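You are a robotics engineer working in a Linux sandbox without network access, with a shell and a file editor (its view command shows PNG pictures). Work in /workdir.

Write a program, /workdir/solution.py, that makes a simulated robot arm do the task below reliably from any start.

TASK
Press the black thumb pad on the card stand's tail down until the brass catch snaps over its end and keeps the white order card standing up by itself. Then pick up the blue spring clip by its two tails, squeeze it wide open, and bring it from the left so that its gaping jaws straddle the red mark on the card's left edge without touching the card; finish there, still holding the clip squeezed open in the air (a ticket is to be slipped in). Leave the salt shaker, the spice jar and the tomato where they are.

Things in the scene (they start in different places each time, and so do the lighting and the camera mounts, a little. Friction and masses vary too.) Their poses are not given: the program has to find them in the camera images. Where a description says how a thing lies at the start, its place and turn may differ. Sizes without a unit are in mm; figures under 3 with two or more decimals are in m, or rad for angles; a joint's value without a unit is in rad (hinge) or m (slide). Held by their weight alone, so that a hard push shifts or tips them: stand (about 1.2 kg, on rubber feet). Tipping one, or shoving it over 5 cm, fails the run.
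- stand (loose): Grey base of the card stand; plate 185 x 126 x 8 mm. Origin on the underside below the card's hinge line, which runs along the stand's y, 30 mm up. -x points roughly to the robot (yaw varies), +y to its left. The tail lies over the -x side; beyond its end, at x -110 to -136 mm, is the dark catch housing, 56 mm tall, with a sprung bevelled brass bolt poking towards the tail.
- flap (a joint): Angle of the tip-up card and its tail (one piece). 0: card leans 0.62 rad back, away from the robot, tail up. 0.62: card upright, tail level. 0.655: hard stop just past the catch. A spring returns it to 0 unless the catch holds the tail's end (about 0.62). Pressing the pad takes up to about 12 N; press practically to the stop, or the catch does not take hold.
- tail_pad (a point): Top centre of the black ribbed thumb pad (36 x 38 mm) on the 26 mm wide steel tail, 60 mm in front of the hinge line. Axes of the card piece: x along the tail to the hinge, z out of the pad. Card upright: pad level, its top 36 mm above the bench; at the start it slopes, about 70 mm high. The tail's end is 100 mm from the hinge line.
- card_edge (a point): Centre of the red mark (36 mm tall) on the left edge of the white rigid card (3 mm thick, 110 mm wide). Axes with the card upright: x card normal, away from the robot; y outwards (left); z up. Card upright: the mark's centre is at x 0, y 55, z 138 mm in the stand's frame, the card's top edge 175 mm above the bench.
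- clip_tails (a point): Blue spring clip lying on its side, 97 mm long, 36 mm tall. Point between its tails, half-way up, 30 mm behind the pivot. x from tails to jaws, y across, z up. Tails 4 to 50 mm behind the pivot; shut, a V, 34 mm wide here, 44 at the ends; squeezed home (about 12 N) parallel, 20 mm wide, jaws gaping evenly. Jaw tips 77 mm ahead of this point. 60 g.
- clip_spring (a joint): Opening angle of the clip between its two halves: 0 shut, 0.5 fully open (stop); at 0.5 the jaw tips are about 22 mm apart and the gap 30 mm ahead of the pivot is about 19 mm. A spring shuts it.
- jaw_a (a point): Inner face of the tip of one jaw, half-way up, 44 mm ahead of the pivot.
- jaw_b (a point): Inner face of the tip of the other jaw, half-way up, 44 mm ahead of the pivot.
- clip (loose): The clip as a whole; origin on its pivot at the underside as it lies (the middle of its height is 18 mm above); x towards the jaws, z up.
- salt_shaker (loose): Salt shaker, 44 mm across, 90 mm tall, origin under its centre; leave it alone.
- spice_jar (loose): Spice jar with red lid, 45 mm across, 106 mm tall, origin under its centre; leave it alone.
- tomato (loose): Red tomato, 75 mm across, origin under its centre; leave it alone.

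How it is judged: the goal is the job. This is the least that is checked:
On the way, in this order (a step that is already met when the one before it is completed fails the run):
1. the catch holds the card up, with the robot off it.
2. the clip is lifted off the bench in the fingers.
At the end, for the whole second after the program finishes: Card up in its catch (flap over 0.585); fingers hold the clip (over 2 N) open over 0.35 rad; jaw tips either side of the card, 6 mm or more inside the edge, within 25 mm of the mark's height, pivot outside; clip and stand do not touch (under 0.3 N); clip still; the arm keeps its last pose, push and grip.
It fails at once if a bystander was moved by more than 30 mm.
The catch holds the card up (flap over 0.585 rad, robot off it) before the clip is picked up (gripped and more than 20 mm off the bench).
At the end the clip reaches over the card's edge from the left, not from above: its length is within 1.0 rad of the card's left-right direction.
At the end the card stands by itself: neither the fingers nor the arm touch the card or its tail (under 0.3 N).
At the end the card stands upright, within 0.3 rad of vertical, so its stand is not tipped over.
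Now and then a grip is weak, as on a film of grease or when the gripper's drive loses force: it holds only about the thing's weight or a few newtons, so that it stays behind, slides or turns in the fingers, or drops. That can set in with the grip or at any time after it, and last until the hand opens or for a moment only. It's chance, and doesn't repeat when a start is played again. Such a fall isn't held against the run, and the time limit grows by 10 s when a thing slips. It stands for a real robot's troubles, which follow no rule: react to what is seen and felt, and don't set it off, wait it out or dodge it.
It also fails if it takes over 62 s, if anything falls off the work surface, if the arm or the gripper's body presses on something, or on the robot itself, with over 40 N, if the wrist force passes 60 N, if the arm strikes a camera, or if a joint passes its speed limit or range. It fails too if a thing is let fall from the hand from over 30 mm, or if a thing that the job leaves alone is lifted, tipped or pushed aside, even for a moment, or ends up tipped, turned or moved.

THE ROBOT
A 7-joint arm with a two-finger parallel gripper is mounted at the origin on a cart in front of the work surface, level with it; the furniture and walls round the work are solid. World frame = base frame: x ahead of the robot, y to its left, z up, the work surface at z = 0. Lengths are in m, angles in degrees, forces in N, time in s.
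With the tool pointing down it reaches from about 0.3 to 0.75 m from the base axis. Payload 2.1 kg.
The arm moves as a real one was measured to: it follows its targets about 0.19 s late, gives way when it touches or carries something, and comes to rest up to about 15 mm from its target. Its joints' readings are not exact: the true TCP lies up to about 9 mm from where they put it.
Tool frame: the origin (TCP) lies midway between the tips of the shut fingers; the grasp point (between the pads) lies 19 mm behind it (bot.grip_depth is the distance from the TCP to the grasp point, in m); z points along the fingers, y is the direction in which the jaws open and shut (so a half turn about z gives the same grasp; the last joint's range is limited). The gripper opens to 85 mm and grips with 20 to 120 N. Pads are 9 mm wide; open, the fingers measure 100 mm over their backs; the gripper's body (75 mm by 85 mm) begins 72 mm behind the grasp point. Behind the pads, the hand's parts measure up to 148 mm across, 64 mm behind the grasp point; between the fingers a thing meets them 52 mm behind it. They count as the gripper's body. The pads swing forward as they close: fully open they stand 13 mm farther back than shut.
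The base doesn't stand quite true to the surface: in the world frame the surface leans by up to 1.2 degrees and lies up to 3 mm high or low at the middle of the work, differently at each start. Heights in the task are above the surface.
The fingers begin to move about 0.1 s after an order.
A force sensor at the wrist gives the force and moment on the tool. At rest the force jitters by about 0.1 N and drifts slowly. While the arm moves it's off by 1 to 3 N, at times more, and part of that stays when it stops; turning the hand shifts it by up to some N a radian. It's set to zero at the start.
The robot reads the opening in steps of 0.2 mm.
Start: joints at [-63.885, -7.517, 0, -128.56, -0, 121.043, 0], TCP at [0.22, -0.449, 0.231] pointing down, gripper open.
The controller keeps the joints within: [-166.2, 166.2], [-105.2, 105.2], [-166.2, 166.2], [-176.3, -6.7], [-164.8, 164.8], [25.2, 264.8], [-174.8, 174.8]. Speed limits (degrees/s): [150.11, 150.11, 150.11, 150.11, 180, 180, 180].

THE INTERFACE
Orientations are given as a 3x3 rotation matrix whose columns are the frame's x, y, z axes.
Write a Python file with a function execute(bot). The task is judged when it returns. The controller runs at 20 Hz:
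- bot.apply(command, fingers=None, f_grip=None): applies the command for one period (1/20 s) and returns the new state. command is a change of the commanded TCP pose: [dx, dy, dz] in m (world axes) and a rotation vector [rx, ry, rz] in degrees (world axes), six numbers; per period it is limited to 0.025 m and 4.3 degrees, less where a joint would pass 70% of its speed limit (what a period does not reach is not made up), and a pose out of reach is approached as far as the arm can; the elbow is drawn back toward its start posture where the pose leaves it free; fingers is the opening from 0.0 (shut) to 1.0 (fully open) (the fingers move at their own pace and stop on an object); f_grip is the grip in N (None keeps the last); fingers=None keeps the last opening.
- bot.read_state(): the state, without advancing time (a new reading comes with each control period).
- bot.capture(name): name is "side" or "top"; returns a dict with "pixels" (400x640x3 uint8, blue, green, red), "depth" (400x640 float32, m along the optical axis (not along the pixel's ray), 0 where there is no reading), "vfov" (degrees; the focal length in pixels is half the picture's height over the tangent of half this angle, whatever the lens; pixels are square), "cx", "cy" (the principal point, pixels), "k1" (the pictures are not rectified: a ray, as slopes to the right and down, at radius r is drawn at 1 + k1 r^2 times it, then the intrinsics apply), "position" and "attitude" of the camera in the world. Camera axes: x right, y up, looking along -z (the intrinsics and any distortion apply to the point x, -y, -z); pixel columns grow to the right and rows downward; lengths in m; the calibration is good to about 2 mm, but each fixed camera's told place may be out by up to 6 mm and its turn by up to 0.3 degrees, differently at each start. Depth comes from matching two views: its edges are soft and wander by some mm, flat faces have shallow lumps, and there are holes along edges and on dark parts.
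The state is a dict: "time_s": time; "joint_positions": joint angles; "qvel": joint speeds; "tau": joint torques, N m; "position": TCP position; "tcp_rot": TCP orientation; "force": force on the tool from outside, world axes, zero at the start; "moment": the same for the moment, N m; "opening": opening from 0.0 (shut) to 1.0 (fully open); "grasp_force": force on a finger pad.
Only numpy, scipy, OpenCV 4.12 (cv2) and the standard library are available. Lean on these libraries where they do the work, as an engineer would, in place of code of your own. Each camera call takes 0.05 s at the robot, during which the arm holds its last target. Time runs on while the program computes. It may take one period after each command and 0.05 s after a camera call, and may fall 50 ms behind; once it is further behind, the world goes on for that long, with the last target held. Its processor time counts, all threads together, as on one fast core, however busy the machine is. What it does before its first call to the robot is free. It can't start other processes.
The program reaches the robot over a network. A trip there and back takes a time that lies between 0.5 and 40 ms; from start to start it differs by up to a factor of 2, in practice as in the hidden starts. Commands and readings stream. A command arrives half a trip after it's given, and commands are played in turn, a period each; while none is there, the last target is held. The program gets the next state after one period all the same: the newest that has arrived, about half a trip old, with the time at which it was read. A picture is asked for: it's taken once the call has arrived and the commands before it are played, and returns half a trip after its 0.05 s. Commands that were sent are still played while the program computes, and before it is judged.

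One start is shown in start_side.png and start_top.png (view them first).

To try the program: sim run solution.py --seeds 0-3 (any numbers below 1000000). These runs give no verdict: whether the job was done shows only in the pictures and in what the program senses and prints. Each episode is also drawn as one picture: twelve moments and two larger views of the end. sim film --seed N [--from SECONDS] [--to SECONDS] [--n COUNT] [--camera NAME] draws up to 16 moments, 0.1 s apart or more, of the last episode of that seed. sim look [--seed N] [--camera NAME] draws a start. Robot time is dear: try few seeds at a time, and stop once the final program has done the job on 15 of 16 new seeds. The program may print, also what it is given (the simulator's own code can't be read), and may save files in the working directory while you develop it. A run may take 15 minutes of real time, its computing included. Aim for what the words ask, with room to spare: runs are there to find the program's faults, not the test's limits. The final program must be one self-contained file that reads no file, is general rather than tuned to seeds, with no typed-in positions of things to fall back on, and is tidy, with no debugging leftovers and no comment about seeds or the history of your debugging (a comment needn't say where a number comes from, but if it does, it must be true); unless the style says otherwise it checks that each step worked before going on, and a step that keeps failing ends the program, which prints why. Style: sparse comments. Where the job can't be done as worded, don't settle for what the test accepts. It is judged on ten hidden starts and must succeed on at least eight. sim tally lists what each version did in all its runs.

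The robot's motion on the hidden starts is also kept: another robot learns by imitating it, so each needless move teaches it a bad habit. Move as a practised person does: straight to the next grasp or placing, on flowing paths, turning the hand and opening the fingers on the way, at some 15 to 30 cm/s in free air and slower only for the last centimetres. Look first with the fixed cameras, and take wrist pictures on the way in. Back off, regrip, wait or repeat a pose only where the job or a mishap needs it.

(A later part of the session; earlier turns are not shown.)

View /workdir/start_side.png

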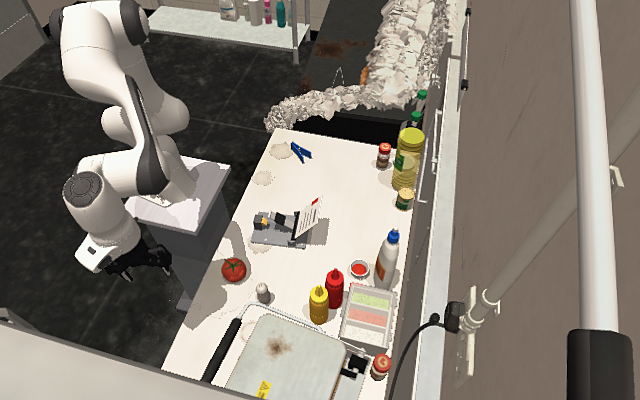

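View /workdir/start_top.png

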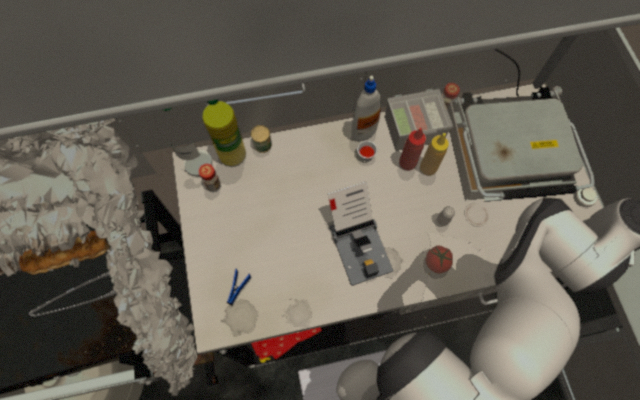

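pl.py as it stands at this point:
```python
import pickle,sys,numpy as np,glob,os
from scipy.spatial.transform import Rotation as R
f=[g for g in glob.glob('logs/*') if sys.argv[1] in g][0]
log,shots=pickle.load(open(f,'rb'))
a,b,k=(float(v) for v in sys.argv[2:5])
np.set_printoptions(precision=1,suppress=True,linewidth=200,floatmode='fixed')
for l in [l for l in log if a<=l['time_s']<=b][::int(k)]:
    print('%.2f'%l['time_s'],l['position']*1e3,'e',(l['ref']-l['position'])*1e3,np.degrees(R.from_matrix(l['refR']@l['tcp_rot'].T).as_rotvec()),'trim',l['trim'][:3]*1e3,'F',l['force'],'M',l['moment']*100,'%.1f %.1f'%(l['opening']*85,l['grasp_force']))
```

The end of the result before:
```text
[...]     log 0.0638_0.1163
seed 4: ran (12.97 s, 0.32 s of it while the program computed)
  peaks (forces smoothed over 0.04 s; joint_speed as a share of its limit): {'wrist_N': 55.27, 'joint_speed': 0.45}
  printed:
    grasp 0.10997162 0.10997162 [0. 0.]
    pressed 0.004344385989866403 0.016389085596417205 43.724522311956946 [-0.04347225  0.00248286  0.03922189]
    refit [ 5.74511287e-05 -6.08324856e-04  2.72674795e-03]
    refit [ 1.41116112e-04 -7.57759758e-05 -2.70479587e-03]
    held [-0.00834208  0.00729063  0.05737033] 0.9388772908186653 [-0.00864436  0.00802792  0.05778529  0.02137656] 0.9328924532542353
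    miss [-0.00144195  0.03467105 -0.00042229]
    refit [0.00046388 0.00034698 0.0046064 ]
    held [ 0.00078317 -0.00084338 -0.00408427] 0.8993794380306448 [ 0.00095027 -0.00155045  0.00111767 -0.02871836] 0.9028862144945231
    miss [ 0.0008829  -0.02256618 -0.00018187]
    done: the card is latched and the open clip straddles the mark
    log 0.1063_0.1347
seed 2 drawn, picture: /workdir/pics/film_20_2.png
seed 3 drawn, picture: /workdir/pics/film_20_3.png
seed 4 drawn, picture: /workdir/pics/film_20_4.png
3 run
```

```bash
cd /workdir; python3 pl.py 0.1063 2.4 5.2 1 | cut -c1-160;  python3 pl.py 0.0638 3 5.4 2 | cut -c1-160; python3 pl.py 0.1063 9.3 13 2 | cut -c1-110; sim film --seed 4 --from 2.8 --to 4.6 --n 8
```

```text
2.44 [ 538.5 -134.5  163.2] e [ 29.9  11.9 -34.5] [ 0.4  0.2 -0.5] trim [ 6.1  5.8 -1.6] F [ 2.4 -1.2  0.8] M [11.5 32.0  4.5] 0.0 0.0
2.49 [ 545.8 -128.5  155.3] e [ 25.1   8.9 -35.4] [ 0.5  0.3 -0.8] trim [ 6.8  5.7 -2.1] F [ 2.4 -2.1  0.7] M [ 9.3 29.6  3.1] 0.0 0.0
2.54 [ 552.4 -123.0  146.9] e [ 19.5   5.5 -35.2] [ 0.5  0.3 -1.0] trim [ 7.6  5.5 -2.7] F [ 1.6 -1.4  0.8] M [ 8.7 30.3  3.4] 0.0 0.0
2.59 [ 558.2 -118.0  137.8] e [ 13.7   2.1 -33.8] [ 0.4  0.2 -1.1] trim [ 8.4  5.2 -3.3] F [ 2.1 -1.5  0.0] M [11.6 29.5  2.1] 0.0 0.0
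2.64 [ 562.9 -113.9  128.3] e [  8.0  -1.1 -31.1] [ 0.3  0.2 -1.2] trim [ 9.2  4.9 -4.0] F [ 2.6 -0.9  1.9] M [13.9 29.7  5.0] 0.0 0.0
2.69 [ 566.5 -110.9  118.5] e [  2.8  -3.4 -27.2] [ 0.2  0.2 -1.2] trim [ 9.9  4.4 -4.8] F [ 3.2 -0.7  0.5] M [12.6 29.9  3.8] 0.0 0.0
2.74 [ 568.8 -109.0  108.8] e [ -1.5  -4.7 -22.3] [ 0.0  0.1 -1.1] trim [10.4  3.7 -5.4] F [ 2.6 -0.3  0.3] M [12.6 28.8  3.5] 0.0 0.0
2.79 [ 569.8 -108.3   99.4] e [ -4.6  -5.0 -16.8] [-0.1 -0.0 -1.1] trim [10.8  3.0 -6.0] F [ 1.6 -1.2 -0.3] M [10.8 28.5  3.6] 0.0 0.0
2.84 [ 569.8 -108.5   90.8] e [ -9.6  -3.8 -11.6] [-0.2 -0.1 -1.0] trim [10.9  2.2 -6.2] F [ 2.9 -0.2 -0.7] M [10.4 37.3  3.7] 0.0 0.0
2.89 [ 569.3 -109.4   83.4] e [-13.3  -2.1  -7.7] [-0.3 -0.2 -0.9] trim [10.8  1.5 -6.2] F [ 2.4 -0.4 -0.0] M [ 7.7 37.1  2.4] 0.0 0.0
2.94 [ 568.6 -110.4   77.6] e [-16.1  -0.3  -5.2] [-0.4 -0.2 -0.8] trim [10.6  1.0 -5.8] F [ 2.8  0.3 -0.4] M [ 3.8 32.8  1.9] 0.0 0.0
2.99 [ 567.8 -111.4   73.2] e [-18.3   1.3  -4.4] [-0.4 -0.2 -0.7] trim [10.6  1.0 -5.8] F [ 2.3 -0.1  2.2] M [26.2 21.8  9.7] -0.0 1.3
3.04 [ 567.2 -111.7   71.0] e [-20.3   2.1  -5.6] [-0.3  0.0 -0.6] trim [10.6  1.0 -5.8] F [ 1.8 -0.8  3.2] M [28.9 19.5  7.0] -0.0 1.6
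3.09 [ 566.2 -111.4   69.5] e [-21.5   2.3  -7.6] [-0.3  0.2 -0.6] trim [10.6  1.0 -5.8] F [ 1.3 -1.4  3.9] M [ 3.8 19.2  1.7] -0.0 1.6
3.14 [ 564.9 -111.1   68.1] e [-22.3   2.4  -9.6] [-0.2  0.4 -0.6] trim [10.6  1.0 -5.8] F [ 3.0 -1.2  3.7] M [ -9.8 -12.6   0.3] -0.0 1.6
3.19 [ 563.8 -110.8   66.6] e [-22.8   2.5 -11.6] [-0.1  0.6 -0.6] trim [10.6  1.0 -5.8] F [ 4.8 -1.6  3.0] M [ -5.0 -38.2   1.7] -0.0 1.6
3.24 [ 562.7 -110.6   64.9] e [-23.1   2.5 -13.4] [ 0.0  0.8 -0.6] trim [10.6  1.0 -5.8] F [ 4.5 -1.5  2.6] M [-11.9 -47.3   1.5] -0.0 1.7
3.29 [ 561.5 -110.3   62.8] e [-23.1   2.5 -14.8] [ 0.1  1.0 -0.6] trim [10.6  1.0 -5.8] F [ 4.8 -1.4  3.6] M [ -5.7 -49.6   1.4] -0.0 1.8
3.34 [ 560.3 -110.1   60.4] e [-22.9   2.4 -15.9] [ 0.1  1.1 -0.6] trim [10.6  1.0 -5.8] F [ 5.0 -2.0  3.8] M [ -9.3 -54.8   1.8] -0.0 1.9
3.39 [ 559.1 -109.8   57.8] e [-22.5   2.3 -16.7] [ 0.2  1.2 -0.6] trim [10.6  1.0 -5.8] F [ 5.2 -1.4  3.8] M [ -7.2 -56.4   3.6] -0.0 2.0
3.44 [ 558.0 -109.6   54.9] e [-21.9   2.2 -17.4] [ 0.2  1.3 -0.6] trim [10.6  1.0 -5.8] F [ 5.5 -1.9  4.1] M [ -6.4 -55.9   2.6] -0.0 2.1
3.49 [ 557.0 -109.4   52.0] e [-21.4   2.0 -17.9] [ 0.2  1.4 -0.6] trim [10.6  1.0 -5.8] F [ 4.2 -1.2  4.1] M [ -3.7 -57.1   3.8] -0.0 2.3
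3.54 [ 556.9 -109.4   50.0] e [-21.3   2.0 -19.4] [ 0.3  1.6 -0.6] trim [10.6  1.0 -5.8] F [-3.3  0.7 17.7] M [36.4 51.2  9.3] -0.0 8.7
3.59 [ 556.6 -109.3   49.6] e [-21.1   1.9 -21.8] [ 0.3  1.8 -0.6] trim [10.6  1.0 -5.8] F [-2.0 -0.3 17.0] M [-1.9 19.9 -1.4] -0.0 8.0
3.64 [ 556.6 -109.3   49.5] e [-21.1   1.9 -24.5] [ 0.4  2.0 -0.6] trim [10.6  1.0 -5.8] F [-3.8  1.0 19.6] M [22.8 45.4  3.7] -0.0 9.3
3.69 [ 556.6 -109.3   49.4] e [-21.1   1.9 -27.0] [ 0.5  2.1 -0.6] trim [10.6  1.0 -5.8] F [-4.5  0.3 21.0] M [15.1 49.5  1.7] -0.0 9.9
3.74 [ 556.6 -109.3   49.4] e [-21.2   1.9 -29.5] [ 0.6  2.3 -0.6] trim [10.6  1.0 -5.8] F [-5.3  0.6 22.8] M [17.3 58.2  2.4] -0.0 10.6
3.79 [ 556.6 -109.3   49.3] e [-21.2   1.9 -31.8] [ 0.7  2.4 -0.6] trim [10.6  1.0 -5.8] F [-5.6  0.8 23.5] M [14.8 56.0  3.4] -0.0 11.0
3.84 [ 556.5 -109.3   49.1] e [-21.2   1.8 -34.2] [ 0.7  2.6 -0.6] trim [10.6  1.0 -5.8] F [-6.0  0.8 24.3] M [17.8 55.3  3.3] -0.0 11.2
3.89 [ 556.5 -109.3   49.0] e [-21.2   1.8 -36.6] [ 0.8  2.7 -0.6] trim [10.6  1.0 -5.8] F [-5.8  0.7 24.2] M [16.0 47.6  4.5] -0.0 11.3
3.94 [ 556.4 -109.3   48.9] e [-21.2   1.8 -39.0] [ 0.9  2.8 -0.6] trim [10.6  1.0 -5.8] F [-5.7  0.7 24.6] M [17.3 41.7  2.0] -0.0 11.6
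3.99 [ 556.4 -109.2   48.8] e [-21.1   1.8 -41.4] [ 0.9  3.0 -0.6] trim [10.6  1.0 -5.8] F [-6.0  0.6 24.7] M [18.1 47.3  5.5] -0.0 11.4
4.04 [ 556.3 -109.2   48.5] e [-21.1   1.8 -43.5] [ 1.0  3.1 -0.6] trim [10.6  1.0 -5.8] F [-6.9  0.7 26.1] M [17.7 52.1  2.6] -0.0 12.6
4.09 [ 556.2 -109.2   48.1] e [-21.1   1.7 -45.7] [ 1.0  3.2 -0.6] trim [10.6  1.0 -5.8] F [-7.7  1.2 28.5] M [17.1 55.2  2.3] -0.0 13.7
4.14 [ 556.1 -109.2   47.7] e [-21.0   1.7 -47.8] [ 1.0  3.3 -0.6] trim [10.6  1.0 -5.8] F [-8.4  1.2 29.4] M [22.4 70.4  3.4] -0.0 13.6
4.19 [ 556.0 -109.2   47.3] e [-21.0   1.7 -49.9] [ 1.1  3.4 -0.7] trim [10.6  1.0 -5.8] F [-9.4  0.8 31.0] M [22.6 77.7  2.8] -0.0 14.5
4.24 [ 556.0 -109.1   46.9] e [-20.9   1.6 -52.0] [ 1.1  3.5 -0.7] trim [10.6  1.0 -5.8] F [-10.2   1.3  33.0] M [19.3 77.4  2.9] -0.0 15.9
4.29 [ 555.9 -109.1   46.5] e [-20.9   1.6 -54.1] [ 1.2  3.6 -0.7] trim [10.6  1.0 -5.8] F [-10.2   1.5  32.7] M [20.5 78.1  3.0] -0.0 15.8
4.34 [ 554.7 -108.8   43.5] e [-19.8   1.3 -53.6] [ 1.1  3.4 -0.7] trim [10.6  1.0 -5.8] F [ 5.5 -1.7  6.5] M [ -17.2 -104.5    5.3] -0.0 2.4
4.39 [ 554.9 -108.8   37.9] e [-20.0   1.3 -51.5] [ 1.0  3.5 -0.7] trim [10.6  1.0 -5.8] F [-25.3   3.3  57.1] M [ 27.0 301.0 -10.0] -0.0 31.3
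4.44 [ 554.7 -108.9   38.0] e [-19.8   1.3 -51.6] [ 1.1  3.8 -0.7] trim [10.6  1.0 -5.8] F [-17.6   2.4  44.6] M [ 28.2 158.7  -1.2] -0.0 22.9
4.49 [ 554.5 -108.8   39.0] e [-19.6   1.3 -52.6] [ 1.1  4.0 -0.8] trim [10.6  1.0 -5.8] F [-7.8  1.3 29.5] M [11.5 33.7  2.7] -0.0 14.6
4.54 [ 554.7 -108.8   38.6] e [-0.1  0.0  2.1] [ 0.0  0.0 -0.0] trim [10.6  1.0 -5.8] F [-13.9   2.3  38.5] M [ 23.9 116.7   1.8] -0.0 19.9
4.59 [ 554.9 -108.9   38.8] e [-0.4  0.1  4.4] [ 0.1  0.2 -0.0] trim [10.6  1.0 -5.7] F [-15.8   3.2  36.2] M [ 52.6 231.4   4.2] -0.0 18.4
4.64 [ 555.1 -108.8   39.5] e [-0.5  0.1  7.9] [ 0.2  0.7 -0.1] trim [10.5  1.0 -5.7] F [-11.9   0.5  26.5] M [  4.5 171.4 -10.5] -0.0 13.7
4.69 [ 555.2 -108.7   40.3] e [-0.6  0.6 13.1] [ 0.3  1.0 -0.2] trim [10.4  1.0 -5.8] F [-7.3 -0.9 16.4] M [-19.3 117.6 -14.8] -0.0 8.5
4.74 [ 555.3 -108.7   41.1] e [-0.8  2.4 19.8] [ 0.3  1.0 -0.2] trim [10.4  1.0 -5.7] F [-2.9 -1.4  5.9] M [ -3.5 122.4 -10.0] -0.0 3.0
4.79 [ 555.5 -108.6   42.0] e [-1.1  6.7 27.4] [ 0.3  0.8 -0.2] trim [10.3  1.0 -5.5] F [-3.5 -2.8  5.9] M [-26.5 142.9 -22.0] -0.0 2.8
4.84 [ 555.8 -108.6   43.7] e [-1.6 14.3 34.0] [ 0.2  0.5 -0.1] trim [10.2  1.0 -5.1] F [ 1.1 -2.0  0.0] M [-1.2 77.0 -6.1] -0.0 0.2
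4.89 [ 557.9 -107.6   47.2] e [-3.9 23.7 37.6] [ 0.2  0.5 -0.0] trim [10.1  1.0 -4.5] F [ 2.3 -1.6 -0.4] M [ 1.4 52.4 -2.9] 0.0 0.0
4.94 [ 560.8 -105.0   52.2] e [-7.1 33.4 38.5] [ 0.2  0.6 -0.2] trim [10.0  1.1 -3.9] F [ 1.6 -2.3 -0.9] M [ 1.5 47.4 -1.5] 0.0 0.0
4.99 [ 563.6 -100.6   58.4] e [-10.2  42.0  37.2] [ 0.3  0.8 -0.4] trim [ 9.7  1.2 -3.3] F [ 2.5 -2.9 -0.6] M [-3.5 43.5 -1.8] 0.0 0.0
5.04 [565.7 -93.8  65.2] e [-12.7  48.5  34.2] [ 0.4  1.3 -0.4] trim [ 9.3  1.5 -2.8] F [ 3.0 -2.7 -0.6] M [-8.4 42.6 -4.2] 5.9 0.0
5.09 [567.3 -83.9  72.0] e [-14.5  51.9  30.4] [ 0.4  1.9 -0.2] trim [ 8.8  1.9 -2.3] F [ 2.3 -1.3 -0.1] M [-6.3 43.6 -5.2] 13.4 0.0
5.14 [568.1 -71.0  78.6] e [-15.7  52.4  26.3] [0.4 2.5 0.0] trim [ 8.4  2.4 -1.8] F [ 2.8 -0.9  0.1] M [-3.2 41.4 -3.0] 20.8 0.0
5.19 [568.0 -56.0  84.4] e [-15.8  50.6  22.6] [0.3 3.1 0.2] trim [ 7.9  2.9 -1.4] F [ 1.5 -2.0 -0.5] M [ 1.4 38.5 -1.1] 28.3 0.0
3.00 [592.8   3.4 127.1] e [  8.2   0.1 -30.5] [ 0.2  0.3 -1.5] trim [10.8  7.1 -4.7] F [-1.5  1.1 -0.6] M [ 8.1 45.0  3.3] 0.0 0.0
3.10 [598.9   9.2 107.9] e [ -1.2  -5.4 -22.1] [-0.0  0.1 -1.3] trim [11.9  6.0 -6.0] F [-3.0  0.9 -1.0] M [ 5.4 43.4  1.0] 0.0 0.0
3.20 [600.6   9.8  89.8] e [ -9.9  -6.2 -11.5] [-0.2 -0.1 -1.1] trim [12.3  4.6 -6.7] F [-1.4  0.3 -1.2] M [ 1.2 47.2  0.6] 0.0 0.0
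3.30 [599.8   7.6  76.2] e [-16.7  -4.3  -5.0] [-0.3 -0.3 -0.9] trim [11.9  3.3 -6.2] F [-0.8  0.0 -1.3] M [ 0.3 48.6  0.7] 0.0 0.0
3.40 [597.4   5.3  67.8] e [-19.8  -2.2  -3.7] [-0.3 -0.3 -0.7] trim [11.9  3.3 -6.2] F [-1.7 -0.2 -0.9] M [-3.6 49.1 -1.4] 0.0 0.0
3.50 [595.0   4.9  64.0] e [-21.5  -2.0  -7.0] [-0.3  0.2 -0.7] trim [11.9  3.3 -6.2] F [-2.6 -0.2  4.1] M [-6.6 30.5 -1.7] -0.0 1.7
3.60 [593.0   4.9  61.6] e [-22.4  -2.0 -11.6] [-0.2  0.6 -0.7] trim [11.9  3.3 -6.2] F [-0.8  0.3  3.4] M [ -1.7 -12.3  -2.9] -0.0 1.7
3.70 [590.8   4.8  58.1] e [-22.2  -2.1 -15.1] [-0.1  0.9 -0.7] trim [11.9  3.3 -6.2] F [-0.3  0.4  3.7] M [  3.2 -11.1   0.6] -0.0 2.0
3.80 [588.3   4.8  53.0] e [-20.9  -2.1 -17.1] [-0.1  1.1 -0.7] trim [11.9  3.3 -6.2] F [-0.5  0.9  4.2] M [ 3.6 -9.5 -0.1] -0.0 2.3
3.90 [586.2   4.7  47.1] e [-19.0  -2.0 -18.2] [-0.0  1.2 -0.7] trim [11.9  3.3 -6.2] F [-0.9  0.4  5.2] M [ 5.5 -8.2 -2.1] -0.0 2.5
4.00 [585.7   4.7  44.3] e [-18.4  -2.0 -21.3] [ 0.0  1.5 -0.6] trim [11.9  3.3 -6.2] F [-8.1  0.1 17.5] M [ 5.2 72.4  3.3] -0.0 8.3
4.10 [585.7   4.7  44.1] e [-18.3  -2.0 -26.3] [ 0.1  1.9 -0.6] trim [11.9  3.3 -6.2] F [-10.7   0.4  21.5] M [ 11.8 101.0   5.0] -0.0 10.2
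4.20 [585.7   4.7  44.0] e [-18.2  -2.0 -31.2] [ 0.2  2.1 -0.6] trim [11.9  3.3 -6.2] F [-11.8   0.3  24.6] M [ 14.5 117.4   6.3] -0.0 11.7
4.30 [585.6   4.7  43.9] e [-18.0  -2.0 -36.1] [ 0.3  2.4 -0.7] trim [11.9  3.3 -6.2] F [-12.3   0.6  25.7] M [ 18.0 108.2   8.8] -0.0 12.1
4.40 [585.5   4.7  43.8] e [-17.9  -2.0 -41.0] [ 0.4  2.7 -0.7] trim [11.9  3.3 -6.2] F [-12.3   0.5  26.4] M [19.5 96.4  8.0] -0.0 12.5
4.50 [585.4   4.7  43.3] e [-17.7  -2.0 -45.6] [ 0.4  2.9 -0.7] trim [11.9  3.3 -6.2] F [-14.0   0.6  28.2] M [ 18.7 111.4   8.0] -0.0 13.6
4.60 [585.3   4.7  42.6] e [-17.4  -2.0 -49.9] [ 0.5  3.1 -0.8] trim [11.9  3.3 -6.2] F [-15.7   0.4  32.2] M [ 19.2 120.6   8.1] -0.0 15.4
4.70 [585.2   4.8  42.0] e [-17.3  -2.0 -49.3] [ 0.5  3.3 -0.8] trim [11.9  3.3 -6.2] F [-17.1   0.7  34.2] M [ 20.0 146.9   8.6] -0.0 15.9
4.80 [585.4   4.8  42.1] e [-0.2 -0.0  4.1] [ 0.0  0.3 -0.0] trim [11.9  3.3 -6.2] F [-19.4   0.5  32.1] M [ 21.8 231.3  11.9] -0.0 15.5
4.90 [585.6   5.0  43.2] e [-0.7  0.4 13.1] [ 0.1  0.9 -0.1] trim [11.9  3.3 -6.3] F [-11.5  -0.9  12.7] M [-34.8 179.6 -14.2] -0.0 6.5
5.00 [586.6   5.1  44.9] e [-3.4  5.9 27.3] [ 0.1  0.7 -0.1] trim [11.7  3.3 -6.0] F [-7.4 -1.3  5.0] M [-35.1 149.2 -12.9] -0.0 3.0
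5.10 [589.8   6.0  51.6] e [-12.0  21.9  36.1] [ 0.3  0.7 -0.2] trim [11.4  3.2 -5.0] F [-3.8 -3.8  3.0] M [-79.7  71.1 -30.1] -0.0 2.0
5.20 [596.0   9.4  66.1] e [-25.6  42.1  32.6] [ 0.4  1.7 -1.0] trim [10.7  3.5 -3.8] F [ 0.9 -4.0  0.4] M [-65.7 -22.7 -27.0] -0.0 1.1
5.30 [595.3  26.5  79.3] e [-32.5  49.1  26.1] [ 0.2  2.8 -3.1] trim [ 9.7  4.3 -2.8] F [-0.2 -2.1 -1.2] M [-15.4  53.4  -6.9] 13.4 0.0
5.40 [587.7  57.0  88.9] e [-32.1  41.4  20.7] [-0.1  3.6 -5.6] trim [ 8.6  5.4 -1.7] F [-0.6  0.6  0.9] M [-1.1 50.9 -1.6] 28.3 0.0
9.30 [614.9  93.6 128.1] e [ 11.6 -19.2  -1.2] [0.3 0.4 5.8] trim [0.3 1.5 6.8] F [ 7.4  1.7 -0.5] M [  1.6 -1
9.40 [620.0  80.8 130.4] e [ 10.1 -19.0  -1.8] [0.2 0.3 2.5] trim [1.1 1.7 5.9] F [ 6.1  2.0 -0.7] M [  1.1 -1
9.50 [624.9  68.6 131.4] e [  7.3 -16.7  -1.9] [0.1 0.2 0.1] trim [1.9 1.7 5.1] F [ 6.8  1.3 -0.6] M [  1.6 -1
9.60 [629.0  57.1 131.6] e [  3.7 -11.9  -1.7] [ 0.0  0.1 -0.9] trim [2.7 1.5 4.2] F [ 6.6  1.7 -0.3] M [ -0.6
9.70 [631.9  47.4 131.2] e [ 0.5 -5.5 -1.2] [-0.0  0.0 -1.2] trim [3.3 1.4 3.6] F [6.5 1.1 0.0] M [ -4.7 -17.1
9.80 [633.3  41.3 130.5] e [-1.1 -0.2 -0.4] [-0.0 -0.0 -1.2] trim [3.3 1.7 3.2] F [ 6.9  0.5 -0.2] M [ -4.5 -1
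9.90 [633.4  39.4 129.9] e [-1.2  1.7  0.2] [-0.1 -0.1 -1.1] trim [3.0 2.4 3.1] F [ 6.0  1.1 -0.9] M [ -2.0 -1
10.05 [633.3  40.4 129.8] e [-0.8 -0.7  0.2] [-0.2 -0.1 -1.1] trim [2.7 2.9 3.2] F [ 5.9  1.7 -0.6] M [  0.9 -
10.15 [633.3  40.7 129.8] e [ 0.0 -6.1  0.3] [-0.3 -0.1 -1.5] trim [2.3 3.1 3.2] F [ 6.2  2.1 -0.7] M [  3.5 -
10.25 [633.4  38.8 129.7] e [  0.9 -10.2   0.4] [-0.3 -0.1 -2.2] trim [2.0 3.1 3.3] F [ 6.8  2.9 -0.8] M [  5.
10.35 [633.6  34.1 129.6] e [  1.5 -11.2   0.5] [-0.2 -0.1 -2.7] trim [1.9 2.6 3.4] F [ 6.5  2.4 -1.7] M [  5.
10.45 [634.3  27.0 129.7] e [  1.1 -10.4   0.4] [-0.2 -0.1 -2.8] trim [2.0 1.9 3.6] F [ 6.4  2.0 -1.1] M [ -0.
10.55 [635.1  19.6 130.1] e [-0.7 -9.4  0.1] [-0.2 -0.1 -2.1] trim [2.2 1.7 3.6] F [ 6.0  1.4 -0.6] M [  0.4 -
10.65 [635.4  13.3 130.1] e [-2.0 -8.2  0.1] [-0.1 -0.1 -1.4] trim [2.2 1.8 3.6] F [ 6.0  0.9 -1.0] M [  0.2 -
10.75 [635.4   8.1 130.0] e [-3.1 -7.8  0.2] [-0.0 -0.1 -0.9] trim [2.0 1.7 3.6] F [ 6.6  0.8 -1.5] M [  3.0 -
10.85 [635.5   3.5 130.0] e [-4.1 -8.0  0.3] [ 0.0 -0.1 -0.5] trim [1.4 1.5 3.7] F [ 6.4  2.0 -1.1] M [  2.1 -
10.95 [635.5  -1.2 129.9] e [-5.2 -8.1  0.4] [ 0.1 -0.1 -0.0] trim [0.6 1.2 3.8] F [ 7.0  1.7 -0.5] M [  2.4 -
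11.05 [635.4  -6.0 129.8] e [-6.0 -7.4  0.5] [ 0.2 -0.1  0.4] trim [-0.6  1.0  3.9] F [ 6.1  2.4 -0.2] M [  3.
11.15 [634.8 -10.8 129.3] e [-5.8 -4.4  1.0] [ 0.2 -0.2  0.5] trim [-2.1  0.7  4.0] F [ 6.7  1.3 -0.4] M [ -0.
11.25 [633.5 -14.8 128.3] e [-4.6 -0.6  2.0] [ 0.1 -0.3  0.5] trim [-3.8  0.5  4.5] F [ 6.5  1.2 -1.0] M [ -1.
11.35 [632.0 -17.1 127.7] e [-3.1  1.6  2.7] [ 0.1 -0.4  0.5] trim [-5.2  0.7  5.2] F [ 6.1  1.0 -1.4] M [ -2.
11.45 [630.9 -17.2 128.2] e [-1.9  1.8  2.2] [ 0.1 -0.4  0.4] trim [-6.1  1.3  6.1] F [ 6.7  2.2 -1.0] M [  4.
11.55 [630.1 -17.0 129.4] e [-1.1  1.6  1.0] [ 0.0 -0.4  0.4] trim [-6.7  1.9  6.8] F [ 6.5  1.8 -0.8] M [  2.
picture: /workdir/pics/part_0_4.png
```

```bash
cd /workdir; cat > ident2.py <<'E'
import pickle,glob,numpy as np
from scipy.spatial.transform import Rotation as R
np.set_printoptions(precision=3,suppress=True,linewidth=200)
DH=[(0,.333,0),(0,0,-1),(0,.316,1),(.0825,0,1),(-.0825,.384,-1),(0,0,1),(.088,0,1)]
def kin(q,tcp):
    A=np.eye(3);p=np.zeros(3);Z=[];P=[]
    for (a,d,al),t in zip(DH,q):
        p=p+A[:,0]*a;A=A@R.from_rotvec([al*np.pi/2,0,0]).as_matrix();p=p+A[:,2]*d;A=A@R.from_rotvec([0,0,t]).as_matrix();Z.append(A[:,2]);P.append(p)
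    Z=np.array(Z);return np.vstack([np.cross(Z,tcp-np.array(P)).T,Z.T]),A.T@(tcp-p)
ALL=[]
for f in sorted(glob.glob('logs/*')):
    log,sh=pickle.load(open(f,'rb'));s0=sh[0][2]
    t=np.array([l['time_s'] for l in log]);q=np.radians([l['joint_positions'] for l in log])
    u=np.array([.22,-.449,.231])+np.cumsum([l['cmd'][:3] for l in log],0);U=[];r=R.from_matrix(s0['tcp_rot'])
    for l in log: r=R.from_rotvec(np.radians(l['cmd'][3:]))*r;U.append(r)
    qd=np.gradient(q,t,axis=0);qdd=np.gradient(qd,t,axis=0);rows=[]
    for i in range(3,len(log)-2):
        l=log[i];J,off=kin(q[i],l['position'])
        e=np.r_[u[i-1]-l['position'],(U[i-1]*R.from_matrix(l['tcp_rot']).inv()).as_rotvec()]
        # share of null-space motion taken from what the arm then did
        dq=np.linalg.pinv(J)@e;n=np.linalg.svd(J)[2][-1];dq+=n*(n@qd[i])*.12
        if not(l['position'][2]<.095 and (l['opening']<.05 or l['position'][2]<.025)) and t[i+1]-t[i-3]<.21: rows.append((dq,qd[i],qdd[i]))
    rows=np.array(rows);ALL.append(rows);out=[]
    for j in range(7):
        m=abs(rows[:,1,j])>.01;A=np.c_[np.sign(rows[m,1,j]),rows[m,1,j],rows[m,2,j],np.ones(m.sum())];w=np.linalg.lstsq(A,rows[m,0,j],rcond=None)[0];out.append([w[0]*1e3,w[1],w[2]*10,w[3]*1e3,(rows[m,0,j]-A@w).std()*1e3])
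    print(f,off);print(np.array(out).T)
rows=np.concatenate(ALL)
import cv2
im=np.zeros((600,1400,3),np.uint8)
for j in range(7):
    x0,y0=(j%4)*350+175,(j//4)*300+150;cv2.line(im,(x0-170,y0),(x0+170,y0),(80,80,80));cv2.line(im,(x0,y0-140),(x0,y0+140),(80,80,80))
    for dq,qd,qdd in rows:
        if abs(qd[j])<.4: cv2.circle(im,(int(x0+qd[j]*400),int(y0-(dq[j]-.1*qd[j])*3000)),1,(0,255,255))
cv2.imwrite('pics/a.png',im)
E
python3 ident2.py
```

View /workdir/pics/a.png

```text
logs/0.0638_0.1163.pkl [ 0.    -0.     0.298]
[[-6.22  17.899 -3.409  9.351 17.394 21.679 17.292]
 [ 0.179  0.174  0.191  0.226  0.151  0.133  0.148]
 [ 0.126  0.198 -0.008  0.089 -0.005  0.039  0.071]
 [-1.715 -9.05  -1.522 -3.248 -2.299 -5.741 -1.451]
 [ 8.303 10.879 12.922 14.651  8.74   6.533 11.011]]
logs/0.0703_0.1058.pkl [ 0.    -0.     0.298]
[[  3.015  25.243 -10.583   8.533  12.53   17.226  28.824]
 [  0.176   0.179   0.206   0.207   0.161   0.166   0.136]
 [ -0.038   0.16   -0.051  -0.016  -0.043   0.035  -0.084]
 [-15.033 -33.902   2.817   0.966  23.468 -21.264 -23.416]
 [ 11.895  16.849  14.233  17.666  29.571  17.405  19.807]]
logs/0.0894_0.1279.pkl [ 0.    -0.     0.298]
[[  4.171  17.498  -1.175  22.546  24.43   12.069  22.436]
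 [  0.143   0.197   0.139   0.181   0.102   0.154   0.146]
 [  0.082   0.162   0.025   0.153  -0.028   0.07    0.051]
 [ -3.318 -12.41    0.883  -2.303  -4.382  -0.92   -1.42 ]
 [  6.835   6.83    9.185   9.118   5.263   7.701   7.061]]
logs/0.1063_0.1347.pkl [ 0.    -0.     0.298]
[[ 2.652 16.608  1.167 17.683 16.926 19.453 16.659]
 [ 0.149  0.185  0.114  0.198  0.147  0.139  0.15 ]
 [ 0.123  0.196  0.063  0.053  0.033  0.049  0.067]
 [-4.442 -9.847  2.69  -2.538 -1.063 -8.039 -6.267]
 [ 5.456  8.207  9.072 10.313  5.477  5.269  7.616]]
logs/0.1105_0.1333.pkl [ 0.    -0.     0.298]
[[ 2.708 19.338 -1.463 23.023 13.935 26.636 17.1  ]
 [ 0.146  0.185  0.144  0.19   0.156  0.121  0.153]
 [ 0.088  0.219  0.081  0.091 -0.013  0.077  0.073]
 [-2.658 -9.503 -0.327 -4.168 -3.543 -8.721  0.612]
 [ 5.34   8.222  8.532 11.688  7.291  5.97   9.065]]
```

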